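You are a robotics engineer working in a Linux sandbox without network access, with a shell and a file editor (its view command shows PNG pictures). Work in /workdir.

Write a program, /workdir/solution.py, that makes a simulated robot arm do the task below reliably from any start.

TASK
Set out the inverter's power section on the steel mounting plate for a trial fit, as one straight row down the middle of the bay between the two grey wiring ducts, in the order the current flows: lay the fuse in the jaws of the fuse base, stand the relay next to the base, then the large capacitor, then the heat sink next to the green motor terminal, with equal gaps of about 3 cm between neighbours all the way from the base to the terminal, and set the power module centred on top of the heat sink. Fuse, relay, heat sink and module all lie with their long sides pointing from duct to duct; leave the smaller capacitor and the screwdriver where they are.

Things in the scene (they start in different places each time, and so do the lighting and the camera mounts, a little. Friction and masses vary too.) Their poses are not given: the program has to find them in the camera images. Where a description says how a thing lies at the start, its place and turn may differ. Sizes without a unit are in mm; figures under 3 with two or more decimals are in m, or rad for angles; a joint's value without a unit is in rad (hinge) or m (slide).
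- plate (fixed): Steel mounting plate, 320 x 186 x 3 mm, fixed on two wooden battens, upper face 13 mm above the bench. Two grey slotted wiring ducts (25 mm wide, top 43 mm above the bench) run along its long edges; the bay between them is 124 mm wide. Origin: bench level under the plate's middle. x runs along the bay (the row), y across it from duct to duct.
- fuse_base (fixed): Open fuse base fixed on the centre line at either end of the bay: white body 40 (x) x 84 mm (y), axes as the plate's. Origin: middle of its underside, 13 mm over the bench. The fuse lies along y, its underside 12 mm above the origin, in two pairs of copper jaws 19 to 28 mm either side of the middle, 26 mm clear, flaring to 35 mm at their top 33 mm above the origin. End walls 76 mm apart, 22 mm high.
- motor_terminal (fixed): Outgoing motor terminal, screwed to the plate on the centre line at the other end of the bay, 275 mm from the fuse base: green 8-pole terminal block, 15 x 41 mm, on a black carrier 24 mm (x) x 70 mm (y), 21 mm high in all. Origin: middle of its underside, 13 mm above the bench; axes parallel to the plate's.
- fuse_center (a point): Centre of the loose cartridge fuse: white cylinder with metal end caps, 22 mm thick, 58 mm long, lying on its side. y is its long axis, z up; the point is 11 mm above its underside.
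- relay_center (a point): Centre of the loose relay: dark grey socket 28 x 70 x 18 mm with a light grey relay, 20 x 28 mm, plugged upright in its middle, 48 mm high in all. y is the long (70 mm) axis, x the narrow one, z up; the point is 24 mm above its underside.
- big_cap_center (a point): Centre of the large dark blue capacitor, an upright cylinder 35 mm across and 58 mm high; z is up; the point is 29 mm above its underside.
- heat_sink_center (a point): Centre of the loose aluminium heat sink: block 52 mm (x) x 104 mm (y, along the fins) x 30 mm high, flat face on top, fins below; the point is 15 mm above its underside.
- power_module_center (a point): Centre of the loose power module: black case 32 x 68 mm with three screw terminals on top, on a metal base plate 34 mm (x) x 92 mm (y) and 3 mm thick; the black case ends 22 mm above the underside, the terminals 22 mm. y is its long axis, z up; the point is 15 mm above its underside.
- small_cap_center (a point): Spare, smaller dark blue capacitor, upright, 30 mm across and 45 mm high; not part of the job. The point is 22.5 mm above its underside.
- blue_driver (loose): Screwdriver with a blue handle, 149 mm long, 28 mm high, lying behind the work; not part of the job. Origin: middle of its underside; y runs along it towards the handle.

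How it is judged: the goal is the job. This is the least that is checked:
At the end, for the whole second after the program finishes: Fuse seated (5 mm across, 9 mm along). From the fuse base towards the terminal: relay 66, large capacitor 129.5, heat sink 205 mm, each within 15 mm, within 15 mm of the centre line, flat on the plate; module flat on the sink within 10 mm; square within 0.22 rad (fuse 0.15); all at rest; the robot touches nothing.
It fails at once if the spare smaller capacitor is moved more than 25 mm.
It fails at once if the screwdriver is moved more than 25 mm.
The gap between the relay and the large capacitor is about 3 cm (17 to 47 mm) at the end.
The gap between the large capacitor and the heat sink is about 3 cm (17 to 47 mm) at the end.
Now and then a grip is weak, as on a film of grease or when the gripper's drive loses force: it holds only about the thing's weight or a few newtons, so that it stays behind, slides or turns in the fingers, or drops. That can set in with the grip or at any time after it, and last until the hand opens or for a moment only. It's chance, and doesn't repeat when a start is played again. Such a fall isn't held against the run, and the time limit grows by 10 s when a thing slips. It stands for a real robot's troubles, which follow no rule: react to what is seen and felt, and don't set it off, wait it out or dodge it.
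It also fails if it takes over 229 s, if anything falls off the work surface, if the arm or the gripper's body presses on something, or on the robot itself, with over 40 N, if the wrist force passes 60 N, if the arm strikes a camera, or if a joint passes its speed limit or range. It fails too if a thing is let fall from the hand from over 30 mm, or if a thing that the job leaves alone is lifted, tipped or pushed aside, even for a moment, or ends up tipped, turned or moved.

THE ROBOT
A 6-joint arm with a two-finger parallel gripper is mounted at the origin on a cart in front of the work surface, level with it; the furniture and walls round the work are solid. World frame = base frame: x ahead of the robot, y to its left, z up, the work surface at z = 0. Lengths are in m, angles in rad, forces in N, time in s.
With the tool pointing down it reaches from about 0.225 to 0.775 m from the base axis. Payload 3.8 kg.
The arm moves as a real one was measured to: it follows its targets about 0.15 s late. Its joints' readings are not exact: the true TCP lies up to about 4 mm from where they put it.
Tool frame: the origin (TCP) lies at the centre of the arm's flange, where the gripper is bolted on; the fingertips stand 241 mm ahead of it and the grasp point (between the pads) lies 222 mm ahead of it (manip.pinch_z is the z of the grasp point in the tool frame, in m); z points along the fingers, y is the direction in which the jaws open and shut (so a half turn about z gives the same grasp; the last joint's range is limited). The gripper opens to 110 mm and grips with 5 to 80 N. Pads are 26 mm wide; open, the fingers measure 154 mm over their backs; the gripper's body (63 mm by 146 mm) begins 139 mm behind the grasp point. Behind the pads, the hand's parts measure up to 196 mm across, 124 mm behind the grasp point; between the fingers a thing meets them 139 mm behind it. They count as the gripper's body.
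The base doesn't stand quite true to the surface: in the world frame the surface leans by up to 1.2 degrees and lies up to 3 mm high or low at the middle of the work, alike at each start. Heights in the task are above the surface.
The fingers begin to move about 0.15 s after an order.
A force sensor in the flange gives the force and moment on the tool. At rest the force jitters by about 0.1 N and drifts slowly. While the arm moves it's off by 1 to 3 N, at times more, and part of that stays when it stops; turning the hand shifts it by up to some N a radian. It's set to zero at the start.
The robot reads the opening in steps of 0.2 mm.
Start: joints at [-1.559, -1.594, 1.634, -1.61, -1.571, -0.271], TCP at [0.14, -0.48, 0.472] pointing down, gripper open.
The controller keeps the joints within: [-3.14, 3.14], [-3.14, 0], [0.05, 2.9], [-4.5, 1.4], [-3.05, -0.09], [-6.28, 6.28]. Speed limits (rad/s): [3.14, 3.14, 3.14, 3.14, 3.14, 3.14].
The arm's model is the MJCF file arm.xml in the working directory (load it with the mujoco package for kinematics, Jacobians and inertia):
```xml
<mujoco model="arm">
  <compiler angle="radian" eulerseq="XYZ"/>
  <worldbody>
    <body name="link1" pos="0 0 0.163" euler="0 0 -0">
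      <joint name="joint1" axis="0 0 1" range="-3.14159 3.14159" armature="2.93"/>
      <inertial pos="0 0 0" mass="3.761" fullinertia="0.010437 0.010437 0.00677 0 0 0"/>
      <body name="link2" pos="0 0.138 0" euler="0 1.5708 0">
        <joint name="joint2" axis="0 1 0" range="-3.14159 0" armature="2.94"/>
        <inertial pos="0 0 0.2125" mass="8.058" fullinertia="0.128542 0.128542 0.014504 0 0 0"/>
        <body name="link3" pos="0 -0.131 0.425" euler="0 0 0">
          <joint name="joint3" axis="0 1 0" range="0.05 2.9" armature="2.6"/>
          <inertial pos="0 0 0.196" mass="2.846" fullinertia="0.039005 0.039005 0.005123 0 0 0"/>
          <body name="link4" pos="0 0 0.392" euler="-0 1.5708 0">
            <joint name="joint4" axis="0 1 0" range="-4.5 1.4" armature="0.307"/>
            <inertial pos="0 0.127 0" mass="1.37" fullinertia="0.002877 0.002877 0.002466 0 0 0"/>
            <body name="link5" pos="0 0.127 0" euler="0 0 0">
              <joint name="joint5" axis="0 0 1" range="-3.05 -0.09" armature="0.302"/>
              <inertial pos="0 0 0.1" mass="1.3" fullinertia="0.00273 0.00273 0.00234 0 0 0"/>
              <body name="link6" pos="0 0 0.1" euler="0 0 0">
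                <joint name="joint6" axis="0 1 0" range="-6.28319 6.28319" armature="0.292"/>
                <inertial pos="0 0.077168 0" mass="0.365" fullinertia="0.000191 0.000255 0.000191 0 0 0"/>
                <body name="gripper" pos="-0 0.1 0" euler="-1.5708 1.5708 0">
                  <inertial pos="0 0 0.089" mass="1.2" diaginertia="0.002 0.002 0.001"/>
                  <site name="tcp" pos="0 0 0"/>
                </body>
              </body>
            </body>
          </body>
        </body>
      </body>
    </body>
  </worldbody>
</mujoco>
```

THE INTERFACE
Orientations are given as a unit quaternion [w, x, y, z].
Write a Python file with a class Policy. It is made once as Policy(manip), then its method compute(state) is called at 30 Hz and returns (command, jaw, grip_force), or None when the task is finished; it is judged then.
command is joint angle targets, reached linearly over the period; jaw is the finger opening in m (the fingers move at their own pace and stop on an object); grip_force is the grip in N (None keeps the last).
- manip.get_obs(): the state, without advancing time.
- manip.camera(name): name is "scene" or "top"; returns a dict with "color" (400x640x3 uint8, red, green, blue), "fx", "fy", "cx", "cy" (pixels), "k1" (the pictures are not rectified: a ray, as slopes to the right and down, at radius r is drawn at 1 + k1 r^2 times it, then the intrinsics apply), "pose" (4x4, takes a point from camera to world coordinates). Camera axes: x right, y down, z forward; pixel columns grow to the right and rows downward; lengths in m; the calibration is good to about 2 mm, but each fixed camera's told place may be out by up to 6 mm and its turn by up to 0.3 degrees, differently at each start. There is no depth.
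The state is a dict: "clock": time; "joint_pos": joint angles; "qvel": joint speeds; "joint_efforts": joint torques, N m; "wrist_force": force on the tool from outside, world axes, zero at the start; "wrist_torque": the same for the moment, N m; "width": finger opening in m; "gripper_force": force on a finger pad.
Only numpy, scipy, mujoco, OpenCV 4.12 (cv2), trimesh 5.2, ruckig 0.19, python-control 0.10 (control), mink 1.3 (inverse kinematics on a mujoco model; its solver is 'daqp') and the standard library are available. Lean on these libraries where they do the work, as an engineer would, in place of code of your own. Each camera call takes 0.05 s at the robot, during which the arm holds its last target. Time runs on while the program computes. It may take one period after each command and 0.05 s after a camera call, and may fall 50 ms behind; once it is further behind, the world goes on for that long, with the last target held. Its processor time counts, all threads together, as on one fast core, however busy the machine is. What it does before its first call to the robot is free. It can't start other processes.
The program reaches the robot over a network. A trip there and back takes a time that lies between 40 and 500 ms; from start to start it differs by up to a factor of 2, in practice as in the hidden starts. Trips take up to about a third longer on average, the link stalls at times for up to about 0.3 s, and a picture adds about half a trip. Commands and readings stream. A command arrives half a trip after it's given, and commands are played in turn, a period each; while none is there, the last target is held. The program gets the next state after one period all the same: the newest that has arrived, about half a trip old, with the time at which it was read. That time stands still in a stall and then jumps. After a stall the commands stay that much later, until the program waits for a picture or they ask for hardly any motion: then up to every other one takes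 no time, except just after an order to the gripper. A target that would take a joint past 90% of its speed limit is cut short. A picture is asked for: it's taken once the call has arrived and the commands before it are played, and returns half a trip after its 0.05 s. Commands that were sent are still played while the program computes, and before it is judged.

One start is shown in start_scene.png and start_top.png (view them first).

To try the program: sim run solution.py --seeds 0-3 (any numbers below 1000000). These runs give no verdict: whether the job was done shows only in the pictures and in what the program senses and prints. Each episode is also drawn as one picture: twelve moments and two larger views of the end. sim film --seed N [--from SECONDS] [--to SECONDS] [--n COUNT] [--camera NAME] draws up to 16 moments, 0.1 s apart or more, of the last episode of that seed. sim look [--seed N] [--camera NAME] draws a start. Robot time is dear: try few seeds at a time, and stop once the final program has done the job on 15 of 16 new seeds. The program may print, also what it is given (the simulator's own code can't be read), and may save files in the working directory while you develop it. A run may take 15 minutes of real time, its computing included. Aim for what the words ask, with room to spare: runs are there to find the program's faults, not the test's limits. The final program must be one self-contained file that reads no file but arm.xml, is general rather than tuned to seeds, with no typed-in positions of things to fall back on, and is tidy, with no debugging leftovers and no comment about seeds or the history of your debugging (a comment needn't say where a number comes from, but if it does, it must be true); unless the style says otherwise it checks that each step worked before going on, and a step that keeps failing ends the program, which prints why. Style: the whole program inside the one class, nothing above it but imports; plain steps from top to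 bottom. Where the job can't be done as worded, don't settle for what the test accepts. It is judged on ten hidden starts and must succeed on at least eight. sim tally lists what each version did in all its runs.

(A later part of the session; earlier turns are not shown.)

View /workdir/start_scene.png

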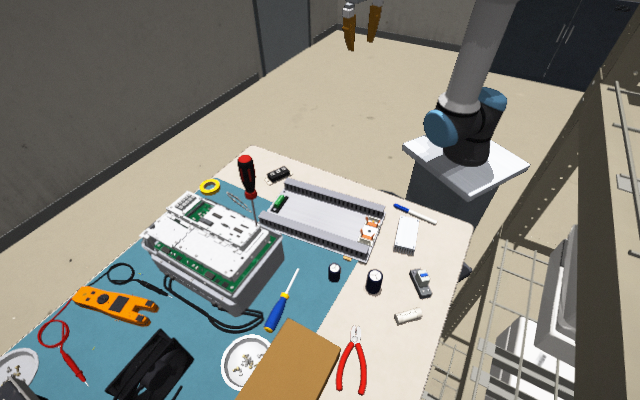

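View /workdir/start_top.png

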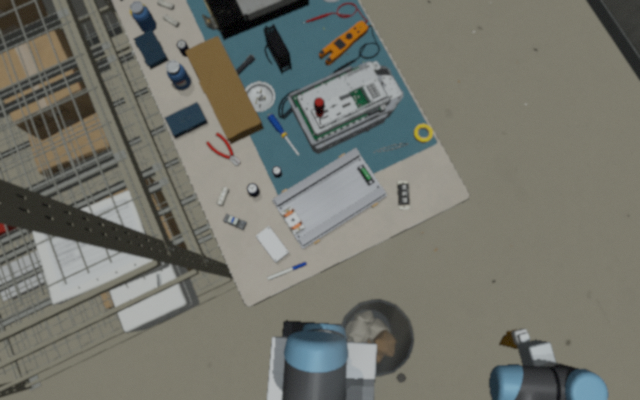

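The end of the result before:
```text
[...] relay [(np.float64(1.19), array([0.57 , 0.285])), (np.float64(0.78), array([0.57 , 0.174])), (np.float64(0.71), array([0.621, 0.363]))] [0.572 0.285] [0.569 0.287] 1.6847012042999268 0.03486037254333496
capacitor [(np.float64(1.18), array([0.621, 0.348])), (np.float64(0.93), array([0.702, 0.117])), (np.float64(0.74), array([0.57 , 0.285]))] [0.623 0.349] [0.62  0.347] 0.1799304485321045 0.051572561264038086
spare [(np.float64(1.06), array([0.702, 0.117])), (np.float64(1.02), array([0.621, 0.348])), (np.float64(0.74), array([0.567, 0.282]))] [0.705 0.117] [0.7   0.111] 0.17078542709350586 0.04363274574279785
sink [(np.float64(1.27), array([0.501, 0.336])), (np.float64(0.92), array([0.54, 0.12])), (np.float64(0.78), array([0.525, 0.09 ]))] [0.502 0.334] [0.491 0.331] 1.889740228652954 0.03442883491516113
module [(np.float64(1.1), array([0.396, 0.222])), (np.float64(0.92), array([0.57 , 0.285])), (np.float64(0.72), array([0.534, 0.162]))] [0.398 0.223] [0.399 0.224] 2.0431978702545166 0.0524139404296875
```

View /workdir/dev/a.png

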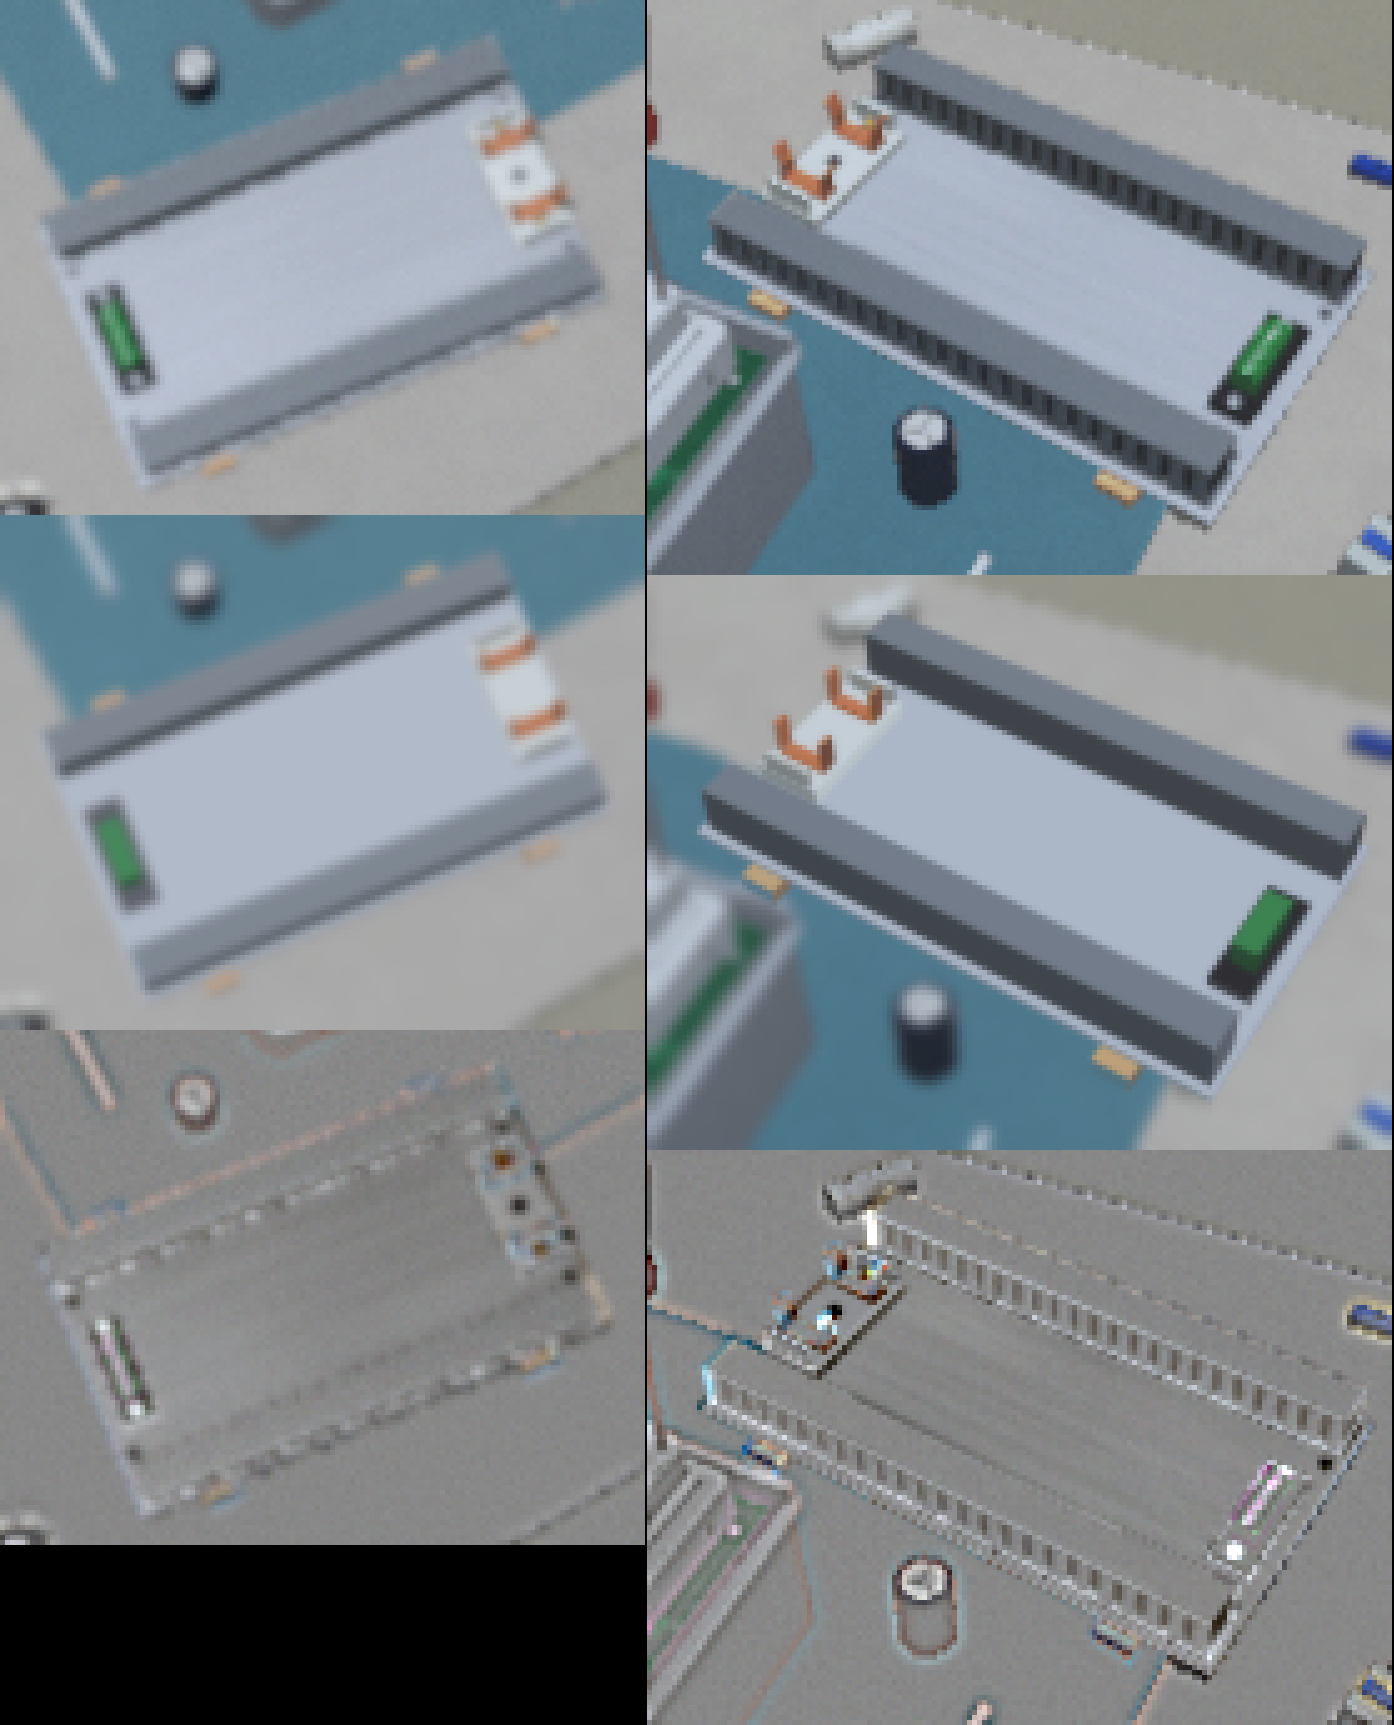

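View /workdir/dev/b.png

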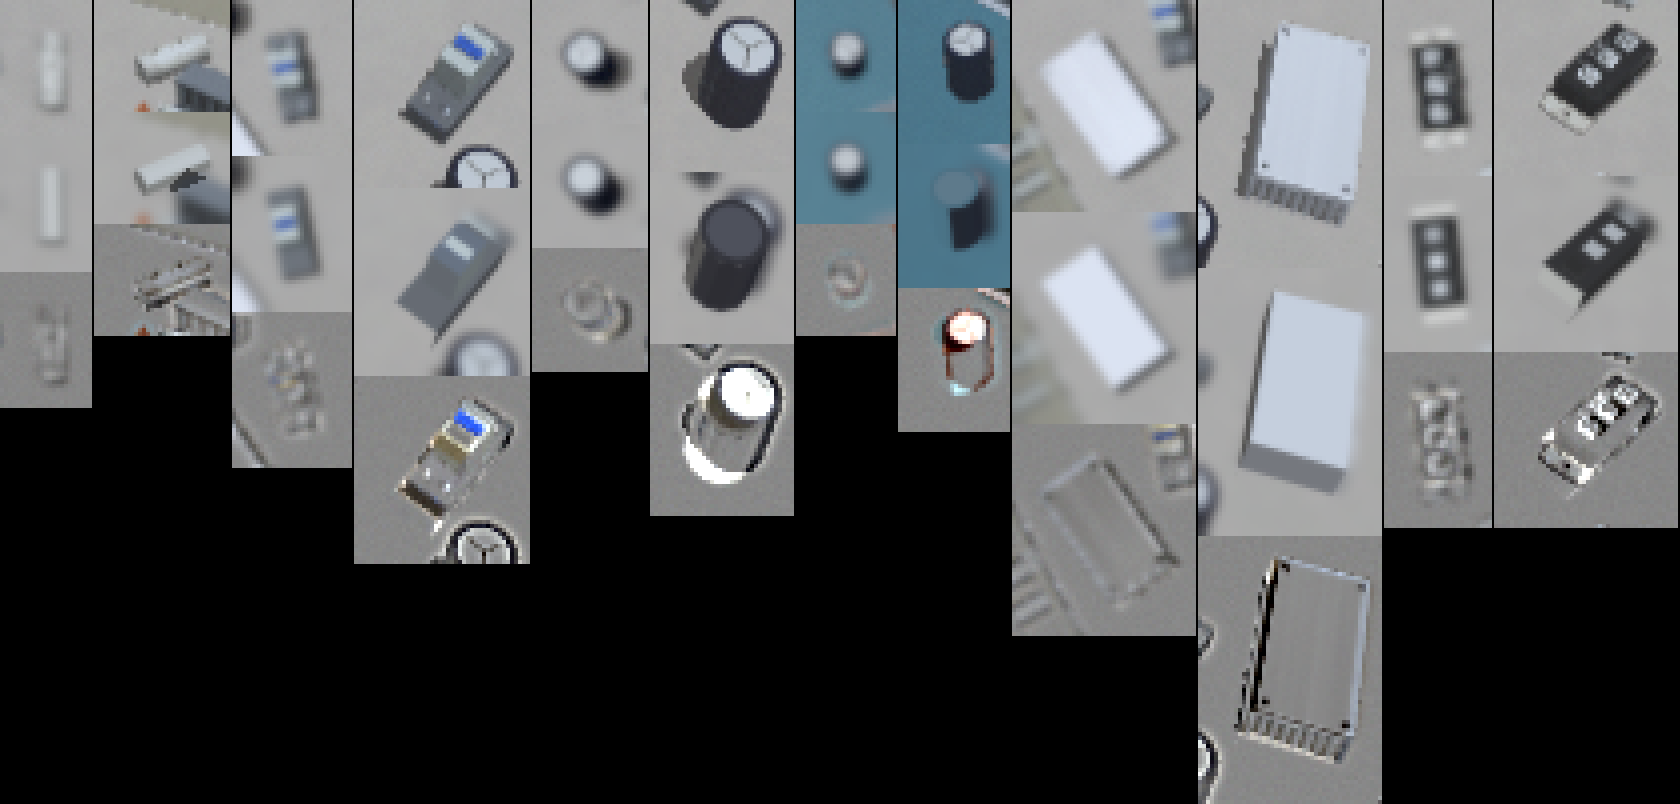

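```bash
cd /workdir/dev; cat > t2.py <<'E'
from t1 import *
def around(p,r,st=.002):
    X,Y=np.meshgrid(*[np.arange(-r,r+1e-6,st)]*2);return np.c_[X.ravel(),Y.ravel()]+p[:2,3]
yaw=lambda p:np.arctan2(p[1,0],p[0,0])
if __name__=='__main__':
  par=dict(bx=-135,dl=306,gx=0,bh=10,ch=6,tx=110,tw=22,tl=204,ww=30)
  D=[]
  for s in (0,1,5,8,9,15,16,19):
    d,sp=get(s);T,S=d['top'],d['scene'];sh=v.plate(**par)
    P=v.search([T],sh,np.eye(4),np.arange(72)*np.pi/36,sp,1,9)[0][1];P,_=v.fit([T],sh,P,rounds=15)
    P2=v.search([S],sh,np.eye(4),[yaw(P)],around(P,.025),1,9)[0][1];P2,_=v.fit([S],sh,P2,rounds=25)
    D+=[[T,P],[S,P2]]
  def cost(par):
    sh=v.plate(**par);c=[]
    for e in D:
        w=v.fit([e[0]],sh,e[1],free=(0,1,2),rounds=3)[1][0];c.append((np.log1p(((w['image']-w['model'])**2).mean(-1)/.08**2)).sum())
    return sum(c)
  for it in range(3):
    for e in D: e[1]=v.fit([e[0]],v.plate(**par),e[1],free=range(6),rounds=15)[0]
    for k in par:
        c=[cost({**par,k:par[k]+dd}) for dd in(-1.5,0,1.5)];cv=c[0]+c[2]-2*c[1]
        par[k]+=float(np.clip(.75*(c[0]-c[2])/cv if cv>0 else 1.5*np.sign(c[0]-c[2]),-2,2))
        par['bh']=min(par['bh'],10.5)
    print({k:round(x,1) for k,x in par.items()},c[1],flush=True)
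  for n,L in (('top',(.8,.9,1,1.1,1.2)),('scene',(.2,.35,.45,.55))):
    for b in L: o=v.BLUR[n];v.BLUR[n]=b;print(n,b,cost(par));v.BLUR[n]=o
  for e in D: print(e[1][:3,3],e[1][2,:2])
  save('a.png',row(sum([show(v.fit([e[0]],v.plate(**par),e[1])[1],4) for e in (D[1],D[11],D[10])],[])))
E
python t2.py
cat > t3.py <<'E'
from t1 import *
L,P=pickle.load(open('../data/probe.pkl','rb'))
a=[]
for S,T,(p,R),w in P[:2]:
    S['img']=S['color'].astype(np.float32)
    Y,Z=np.meshgrid(np.arange(-.11,.11,.00025),np.arange(-.17,.03,.00025))
    uv=proj(S,p+.013*R[:,0]+Y[...,None]*R[:,1]+Z[...,None]*R[:,2]).astype(np.float32)
    im=cv2.remap(S['img'],uv[...,0],uv[...,1],cv2.INTER_CUBIC);im[::40,::2]=255;im[::2,::40]=255;im[680]=0;im[:,440]=0;a.append(im)
    print(im[400,300],im[400,150])
save('b.png',np.hstack(a))
for S,T,(p,R),w in P:
    c=T['color'].astype(float);m=((c[...,2]-c[...,0])>30)&(c[...,2]-c[...,1]>12)
    u=proj(T,p-R[:,2]*.39);n,l,st,ce=cv2.connectedComponentsWithStats(m.astype(np.uint8));k=l[int(u[1]),int(u[0])]
    print(u,ce[k],np.sqrt(st[k,4]/np.pi),proj(T,p-R[:,2]*.38),np.linalg.norm(proj(T,p-R[:,2]*.39+[0,.04,0])-u),c[int(u[1]),int(u[0])])
E
python t3.py
```

View /workdir/dev/a.png

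View /workdir/dev/b.png

```text
{'bx': -136.3, 'dl': 308.0, 'gx': -0.8, 'bh': 8.1, 'ch': 4.0, 'tx': 109.7, 'tw': 20.0, 'tl': 202.0, 'ww': 28.4} 36959.938
{'bx': -137.0, 'dl': 308.4, 'gx': -1.2, 'bh': 7.9, 'ch': 4.0, 'tx': 109.7, 'tw': 20.7, 'tl': 200.0, 'ww': 27.6} 37414.203
{'bx': -137.5, 'dl': 309.1, 'gx': -1.2, 'bh': 7.4, 'ch': 4.1, 'tx': 109.4, 'tw': 20.9, 'tl': 198.5, 'ww': 27.9} 38341.2
top 0.8 38422.02
top 0.9 38255.715
top 1 38340.81
top 1.1 38629.613
top 1.2 39069.605
scene 0.2 40340.34
scene 0.35 39797.965
scene 0.45 38340.81
scene 0.55 37882.117
[0.583 0.035 0.004] [0.043 0.014]
[0.58  0.041 0.008] [ 0.032 -0.016]
[ 0.537 -0.017  0.008] [0.052 0.003]
[ 0.534 -0.01   0.007] [ 0.044 -0.018]
[ 0.577 -0.087  0.005] [-0.047 -0.024]
[ 0.579 -0.071  0.013] [-0.045  0.03 ]
[ 0.606 -0.026  0.004] [-0.039  0.006]
[ 0.605 -0.013  0.014] [-0.047  0.028]
[0.566 0.021 0.032] [-0.078 -0.077]
[0.572 0.03  0.007] [-0.034  0.014]
[ 0.593 -0.001 -0.003] [0.027 0.011]
[0.59  0.011 0.013] [-0.041  0.028]
[ 0.534 -0.045  0.002] [0.068 0.006]
[ 0.53  -0.039  0.005] [ 0.032 -0.006]
[0.55  0.021 0.001] [-0.012  0.003]
[0.55  0.032 0.017] [-0.047  0.028]
[255. 255. 255.] [255. 255. 255.]
[255. 255. 255.] [255. 255. 255.]
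[325.667 175.323] [325.969 174.957] 15.927742441679586 [325.693 176.427] 17.505701724303492 [119. 158. 175.]
[209.034 153.216] [210.805 152.43 ] 16.50676414605009 [210.137 154.59 ] 18.424563844751017 [118. 157. 177.]
[209.028 153.217] [210.863 152.47 ] 16.497119526970184 [210.131 154.591] 18.42499908898677 [118. 156. 176.]
```

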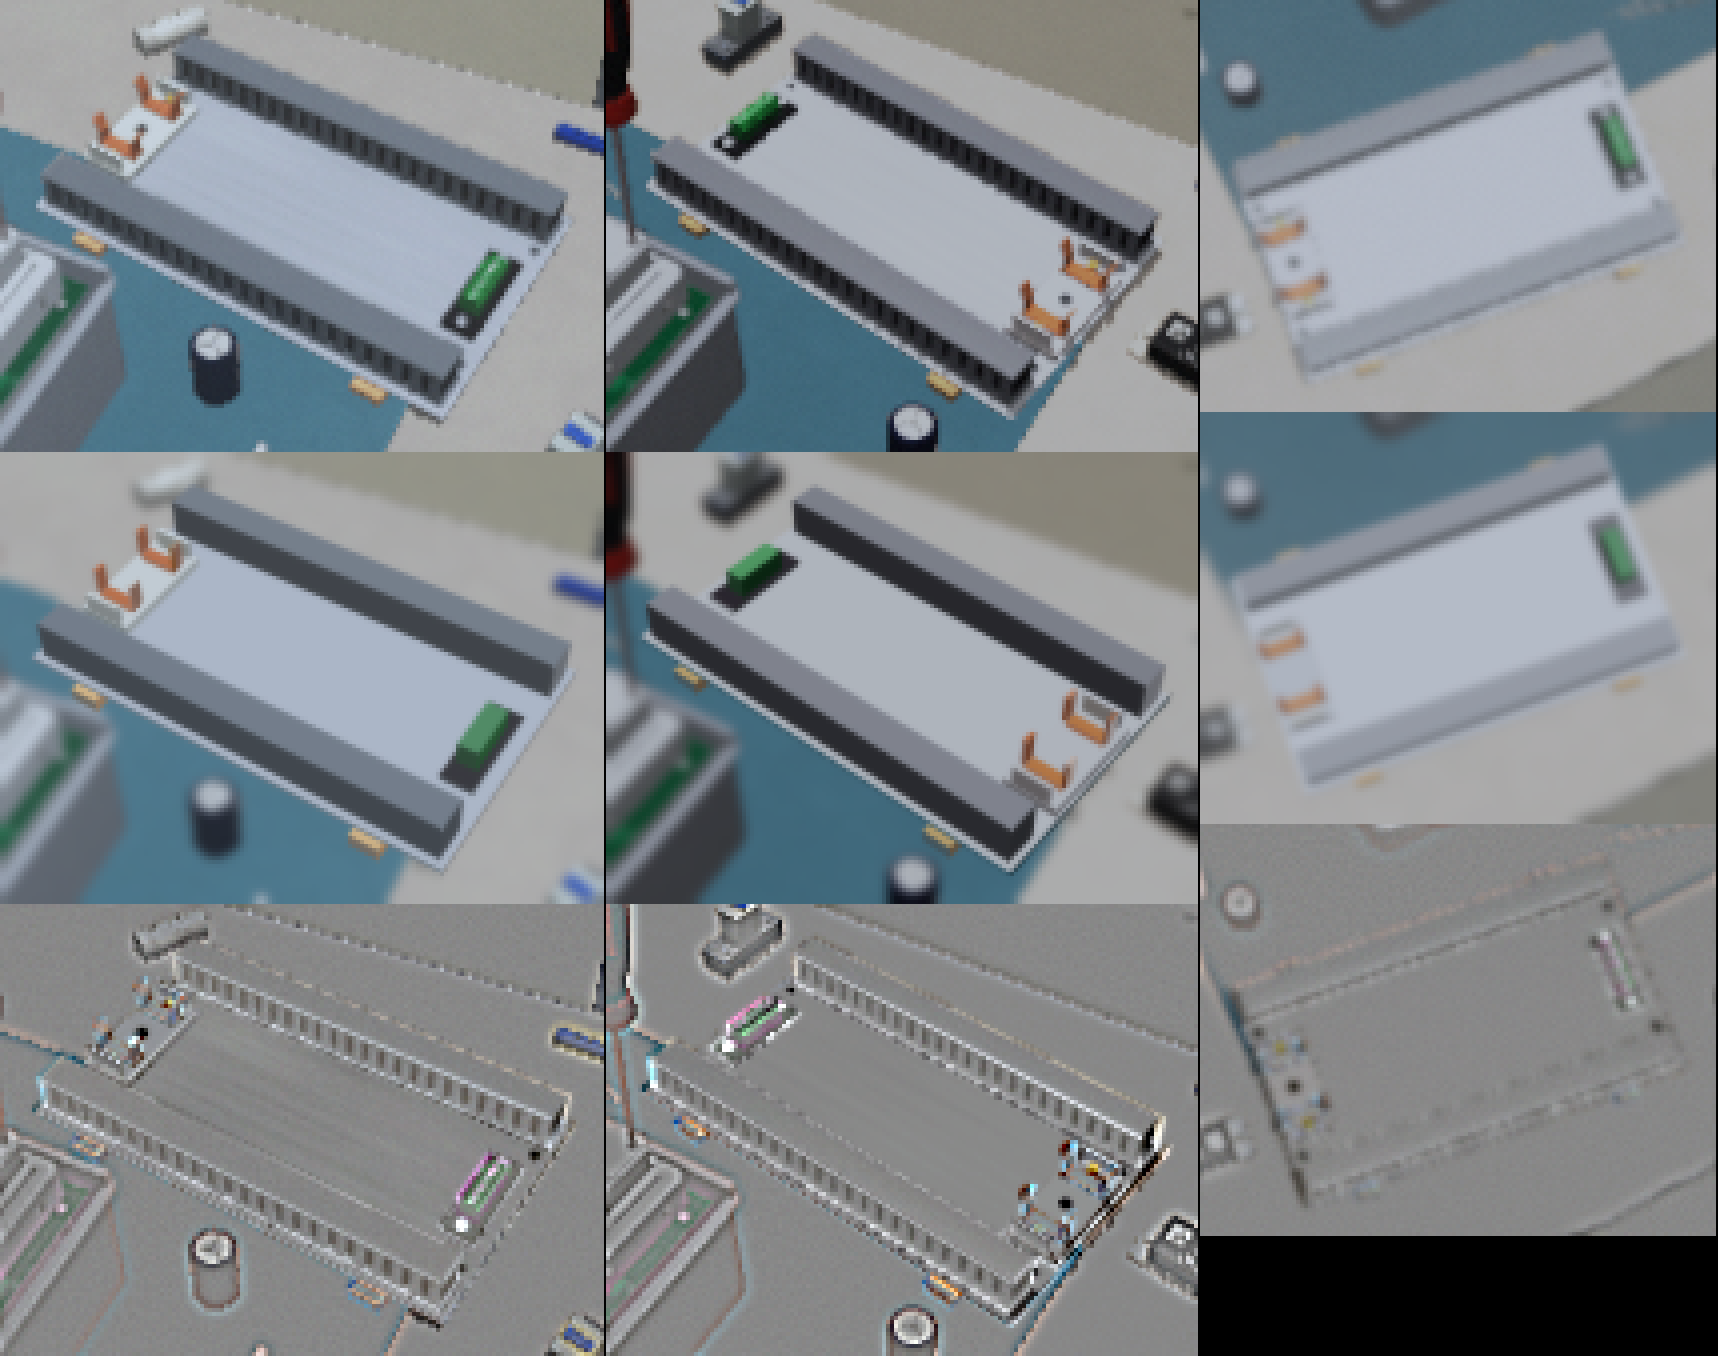

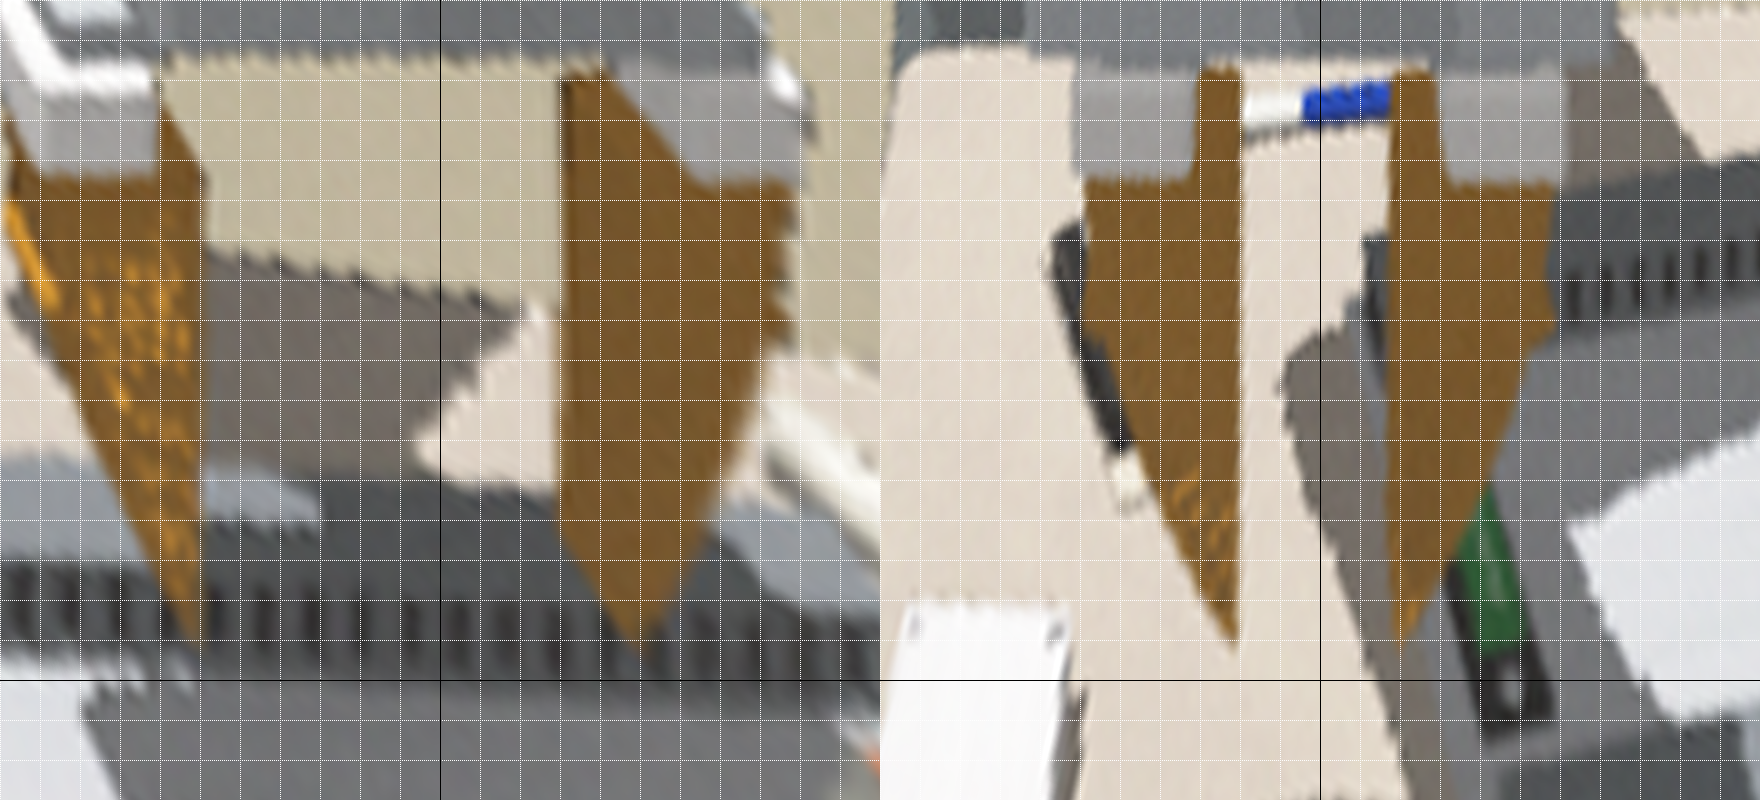

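```bash
cd /workdir/dev; python - <<'E'
s=open('vis.py').read()
a=s.index('    def plate(');b=s.index('    def __init__')
s=s[:a]+'''    def plate(self, bx=-137.5, dl=302, gx=-1, bh=8, ch=4, tx=110, tw=21, tl=200, ww=28, gw=12, gl=41, gh=33, pl=320, jt=2, cx=0):
        white, copper = (1.27, 1.3, 1.33), (1.2, 0.72, 0.45)
        box = self.box
        return ([box(tw, tl, 0, 10, (1.15, 0.95, 0.75), x=x) for x in (-tx, tx)]
                + [box(pl, 186, 10, 13, (1.06, 1.1, 1.2)),
                   box(24, 70, 13, 13 + ch, 0.22, x=bx + 275+cx),
                   box(gw, gl, 13 + ch, gh, (0.35, 0.85, 0.5), x=bx + 275 + gx),
                   box(40, 84, 13, 13 + bh, white, x=bx)]
                + [box(6, 6, 13 + ch, 15 + ch, 1.1, bx + 275, y) for y in (-28, 28)]
                + [box(ww, 4, 13 + bh, 35, white, bx, y) for y in (-40, 40)]
                + [box(28, 9, 13 + bh, 25, copper, bx, y) for y in (-23.5, 23.5)]
                + [box(jt, 9, 25, 44, copper, bx + x, y) for y in (-23.5, 23.5) for x in (-14.5, 14.5)]
                + [box(dl, 25, 13, 43, (0.73, 0.78, 0.86), y=y) for y in (-74.5, 74.5)])

'''+s[b:]
s=s.replace('"top": 1.0, "scene": 0.45','"top": 0.95, "scene": 0.5')
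open('vis.py','w').write(s)
E
cat > t4.py <<'E'
from t2 import *
par=dict(bx=-137.5, dl=302, gx=-1, bh=8, ch=4, tx=110, tw=21, tl=200, ww=28, gw=12, gl=41, gh=33,cx=0)
D=[]
for s in (0,1,5,8,9,15,16,19,4,7):
    d,sp=get(s);T,S=d['top'],d['scene'];sh=v.plate(**par)
    P=v.search([T],sh,np.eye(4),np.arange(72)*np.pi/36,sp,1,9)[0][1];P,_=v.fit([T],sh,P,rounds=15)
    P2=v.search([S],sh,np.eye(4),[yaw(P)],around(P,.025),1,9)[0][1];P2,_=v.fit([S],sh,P2,rounds=25)
    D+=[[T,P],[S,P2]]
unit=np.diag([5e-4]*3+[.003]*3)
for it in range(8):
    H=0;g=0;sh=v.plate(**par)
    for e in D:
        cam=e[0];e[1],(w,)=v.fit([cam],sh,e[1],free=range(6) if cam['name']=='scene' else (0,1,2,5),rounds=10)
        ch=[v.draw(cam,sh,v.nudge(e[1],u),w['window'],w['faces'])[0]-w['cover'] for u in unit]+[v.draw(cam,v.plate(**{**par,k:par[k]+.5}),e[1],w['window'],w['faces'])[0]-w['cover'] for k in par]
        J=np.array([(c@w['colour']-c.sum(-1,keepdims=True)*w['ground']).ravel() for c in ch]).astype(float);Jw=J*np.repeat(w['weight'],3)
        h=Jw@J.T;b=Jw@(w['image']-w['model']).ravel();K=h[6:,:6]@np.linalg.inv(h[:6,:6]);H=H+h[6:,6:]-K@h[:6,6:];g=g+b[6:]-K@b[:6]
    for k,x in zip(par,np.linalg.solve(H,g)*.5*1.5): par[k]+=float(x)
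    print({k:round(x,1) for k,x in par.items()},flush=True)
for e in D: print(e[1][:3,3],e[1][:2,2],round(yaw(e[1]),4))
save('a.png',row(sum([show(v.fit([e[0]],v.plate(**par),e[1])[1],4) for e in (D[1],D[11],D[10])],[])))
E
python t4.py
```

View /workdir/dev/a.png

```text
{'bx': -137.4, 'dl': 304.3, 'gx': -1.1, 'bh': 7.9, 'ch': 4.0, 'tx': 109.6, 'tw': 21.1, 'tl': 199.6, 'ww': 27.7, 'gw': 11.9, 'gl': 39.2, 'gh': 33.0, 'cx': -0.3}
{'bx': -137.4, 'dl': 305.7, 'gx': -1.2, 'bh': 7.8, 'ch': 4.0, 'tx': 109.4, 'tw': 20.7, 'tl': 199.3, 'ww': 27.2, 'gw': 11.7, 'gl': 38.2, 'gh': 32.9, 'cx': -0.5}
{'bx': -137.3, 'dl': 306.3, 'gx': -1.3, 'bh': 7.7, 'ch': 3.9, 'tx': 109.2, 'tw': 20.4, 'tl': 199.0, 'ww': 26.9, 'gw': 11.4, 'gl': 37.3, 'gh': 32.9, 'cx': -0.7}
{'bx': -137.3, 'dl': 306.7, 'gx': -1.4, 'bh': 7.7, 'ch': 3.9, 'tx': 109.1, 'tw': 20.2, 'tl': 198.7, 'ww': 26.6, 'gw': 11.1, 'gl': 36.6, 'gh': 32.8, 'cx': -0.8}
{'bx': -137.2, 'dl': 306.8, 'gx': -1.5, 'bh': 7.7, 'ch': 3.8, 'tx': 109.1, 'tw': 20.0, 'tl': 198.4, 'ww': 26.4, 'gw': 10.9, 'gl': 35.8, 'gh': 32.6, 'cx': -0.9}
{'bx': -137.2, 'dl': 307.0, 'gx': -1.6, 'bh': 7.6, 'ch': 3.8, 'tx': 109.0, 'tw': 19.8, 'tl': 198.1, 'ww': 26.2, 'gw': 10.7, 'gl': 35.1, 'gh': 32.4, 'cx': -1.0}
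{'bx': -137.1, 'dl': 307.1, 'gx': -1.6, 'bh': 7.6, 'ch': 3.7, 'tx': 109.0, 'tw': 19.7, 'tl': 197.8, 'ww': 26.1, 'gw': 10.5, 'gl': 34.3, 'gh': 32.2, 'cx': -1.1}
{'bx': -137.1, 'dl': 307.2, 'gx': -1.6, 'bh': 7.6, 'ch': 3.7, 'tx': 109.0, 'tw': 19.6, 'tl': 197.6, 'ww': 26.0, 'gw': 10.3, 'gl': 33.5, 'gh': 32.0, 'cx': -1.1}
[ 0.584  0.036 -0.   ] [0. 0.] 1.9596
[0.576 0.037 0.001] [ 0.003 -0.017] 1.9656
[ 0.537 -0.016  0.005] [0. 0.] 2.2022
[ 0.532 -0.011  0.005] [ 0.007 -0.033] 2.1959
[ 0.58  -0.088 -0.005] [0. 0.] -1.1126
[ 0.58  -0.07   0.015] [-0.011 -0.05 ] -1.1214
[ 0.606 -0.026  0.003] [0. 0.] -0.9805
[ 0.603 -0.017  0.01 ] [-0.001 -0.035] -0.9848
[0.575 0.021 0.003] [0. 0.] -0.9837
[0.569 0.026 0.003] [ 0.002 -0.016] -0.9769
[ 0.592 -0.002  0.002] [0. 0.] -1.1764
[0.589 0.008 0.01 ] [-0.01  -0.036] -1.1783
[ 0.535 -0.045 -0.002] [0. 0.] 2.0471
[ 0.527 -0.042  0.001] [ 0.008 -0.018] 2.0492
[0.551 0.021 0.001] [0. 0.] -1.1722
[0.551 0.033 0.018] [-0.012 -0.049] -1.1796
[ 0.552 -0.054 -0.004] [0. 0.] 1.9765
[ 0.547 -0.048  0.005] [-0.001 -0.029] 1.9755
[ 0.566  0.018 -0.002] [0. 0.] 2.0136
[0.561 0.024 0.008] [-0.004 -0.035] 2.0106
```

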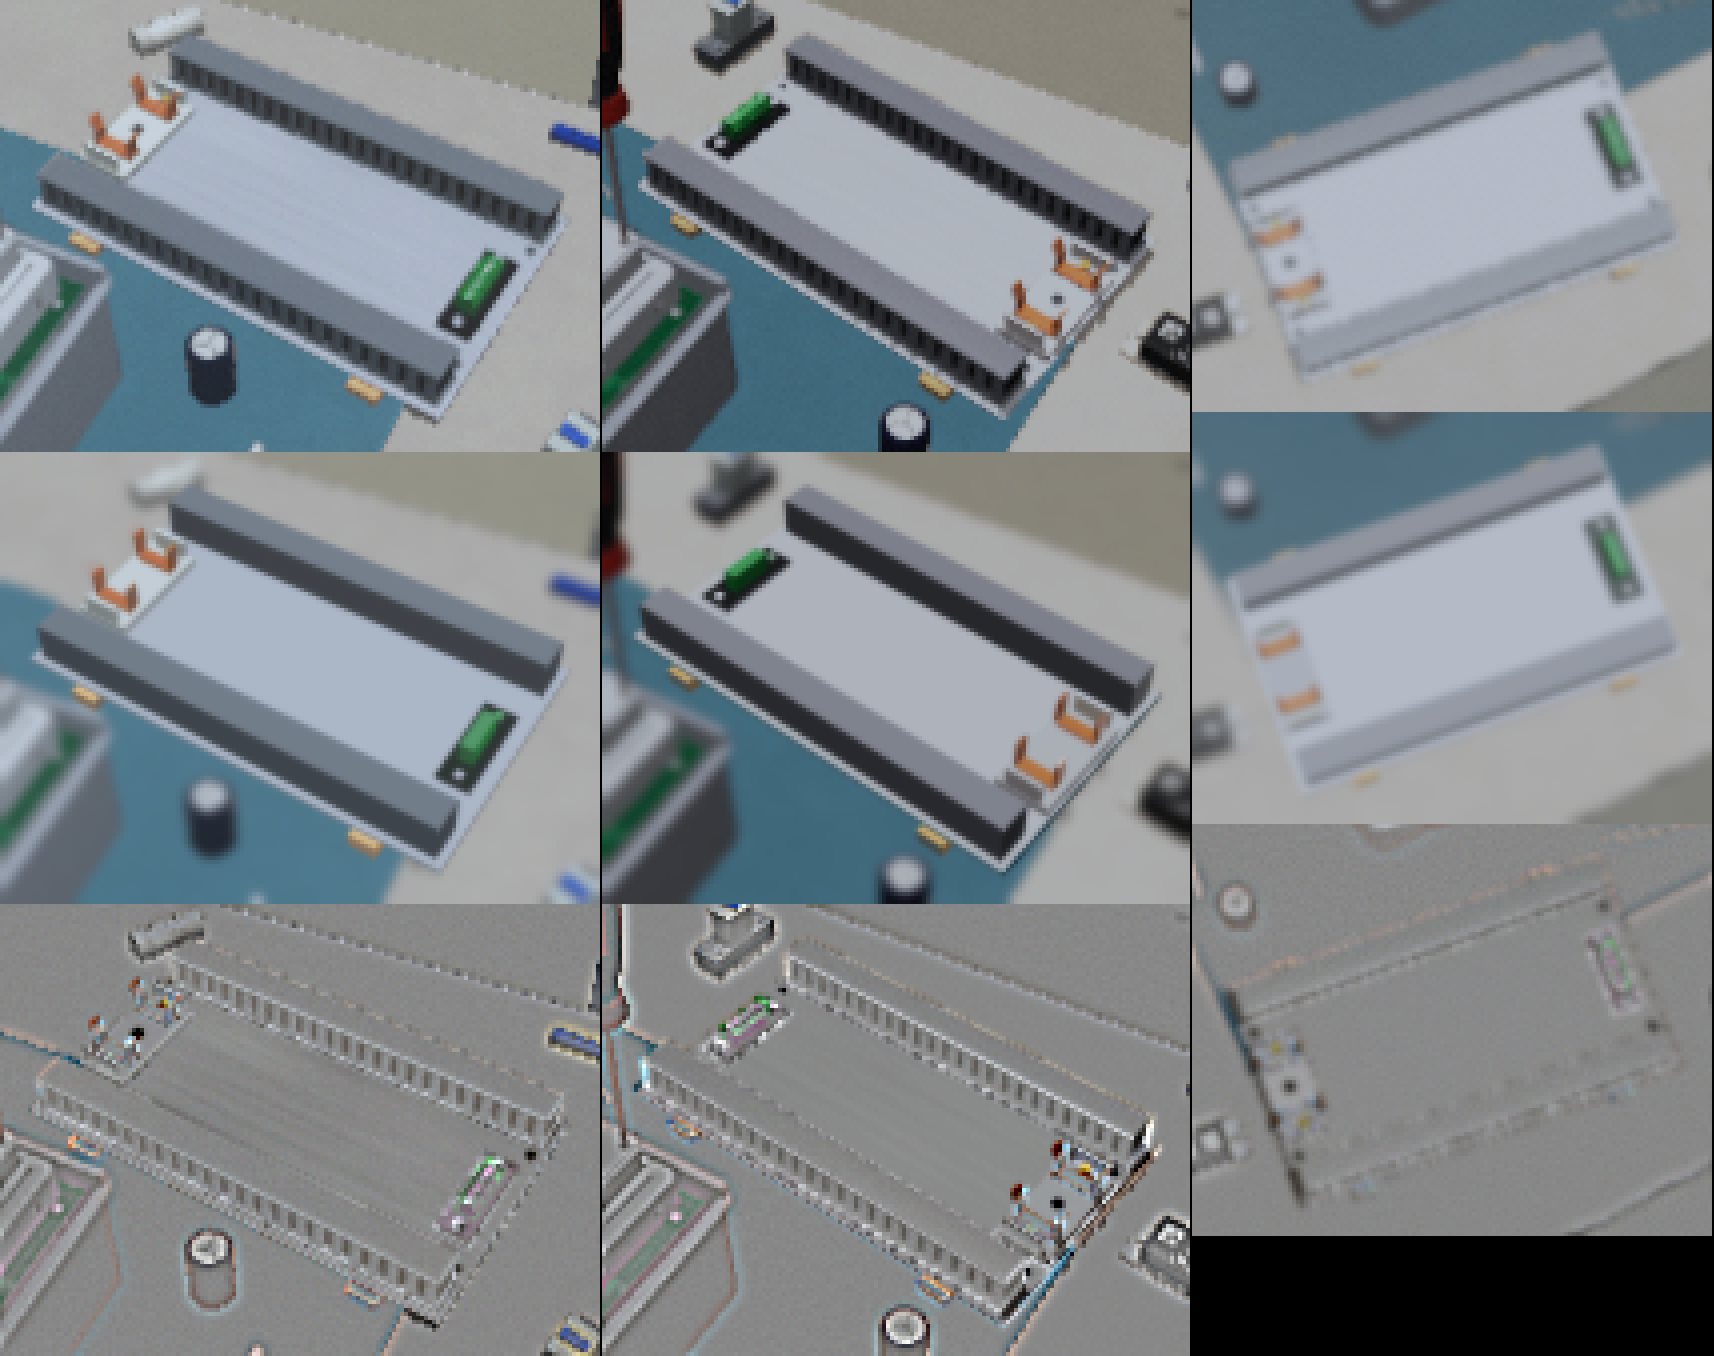

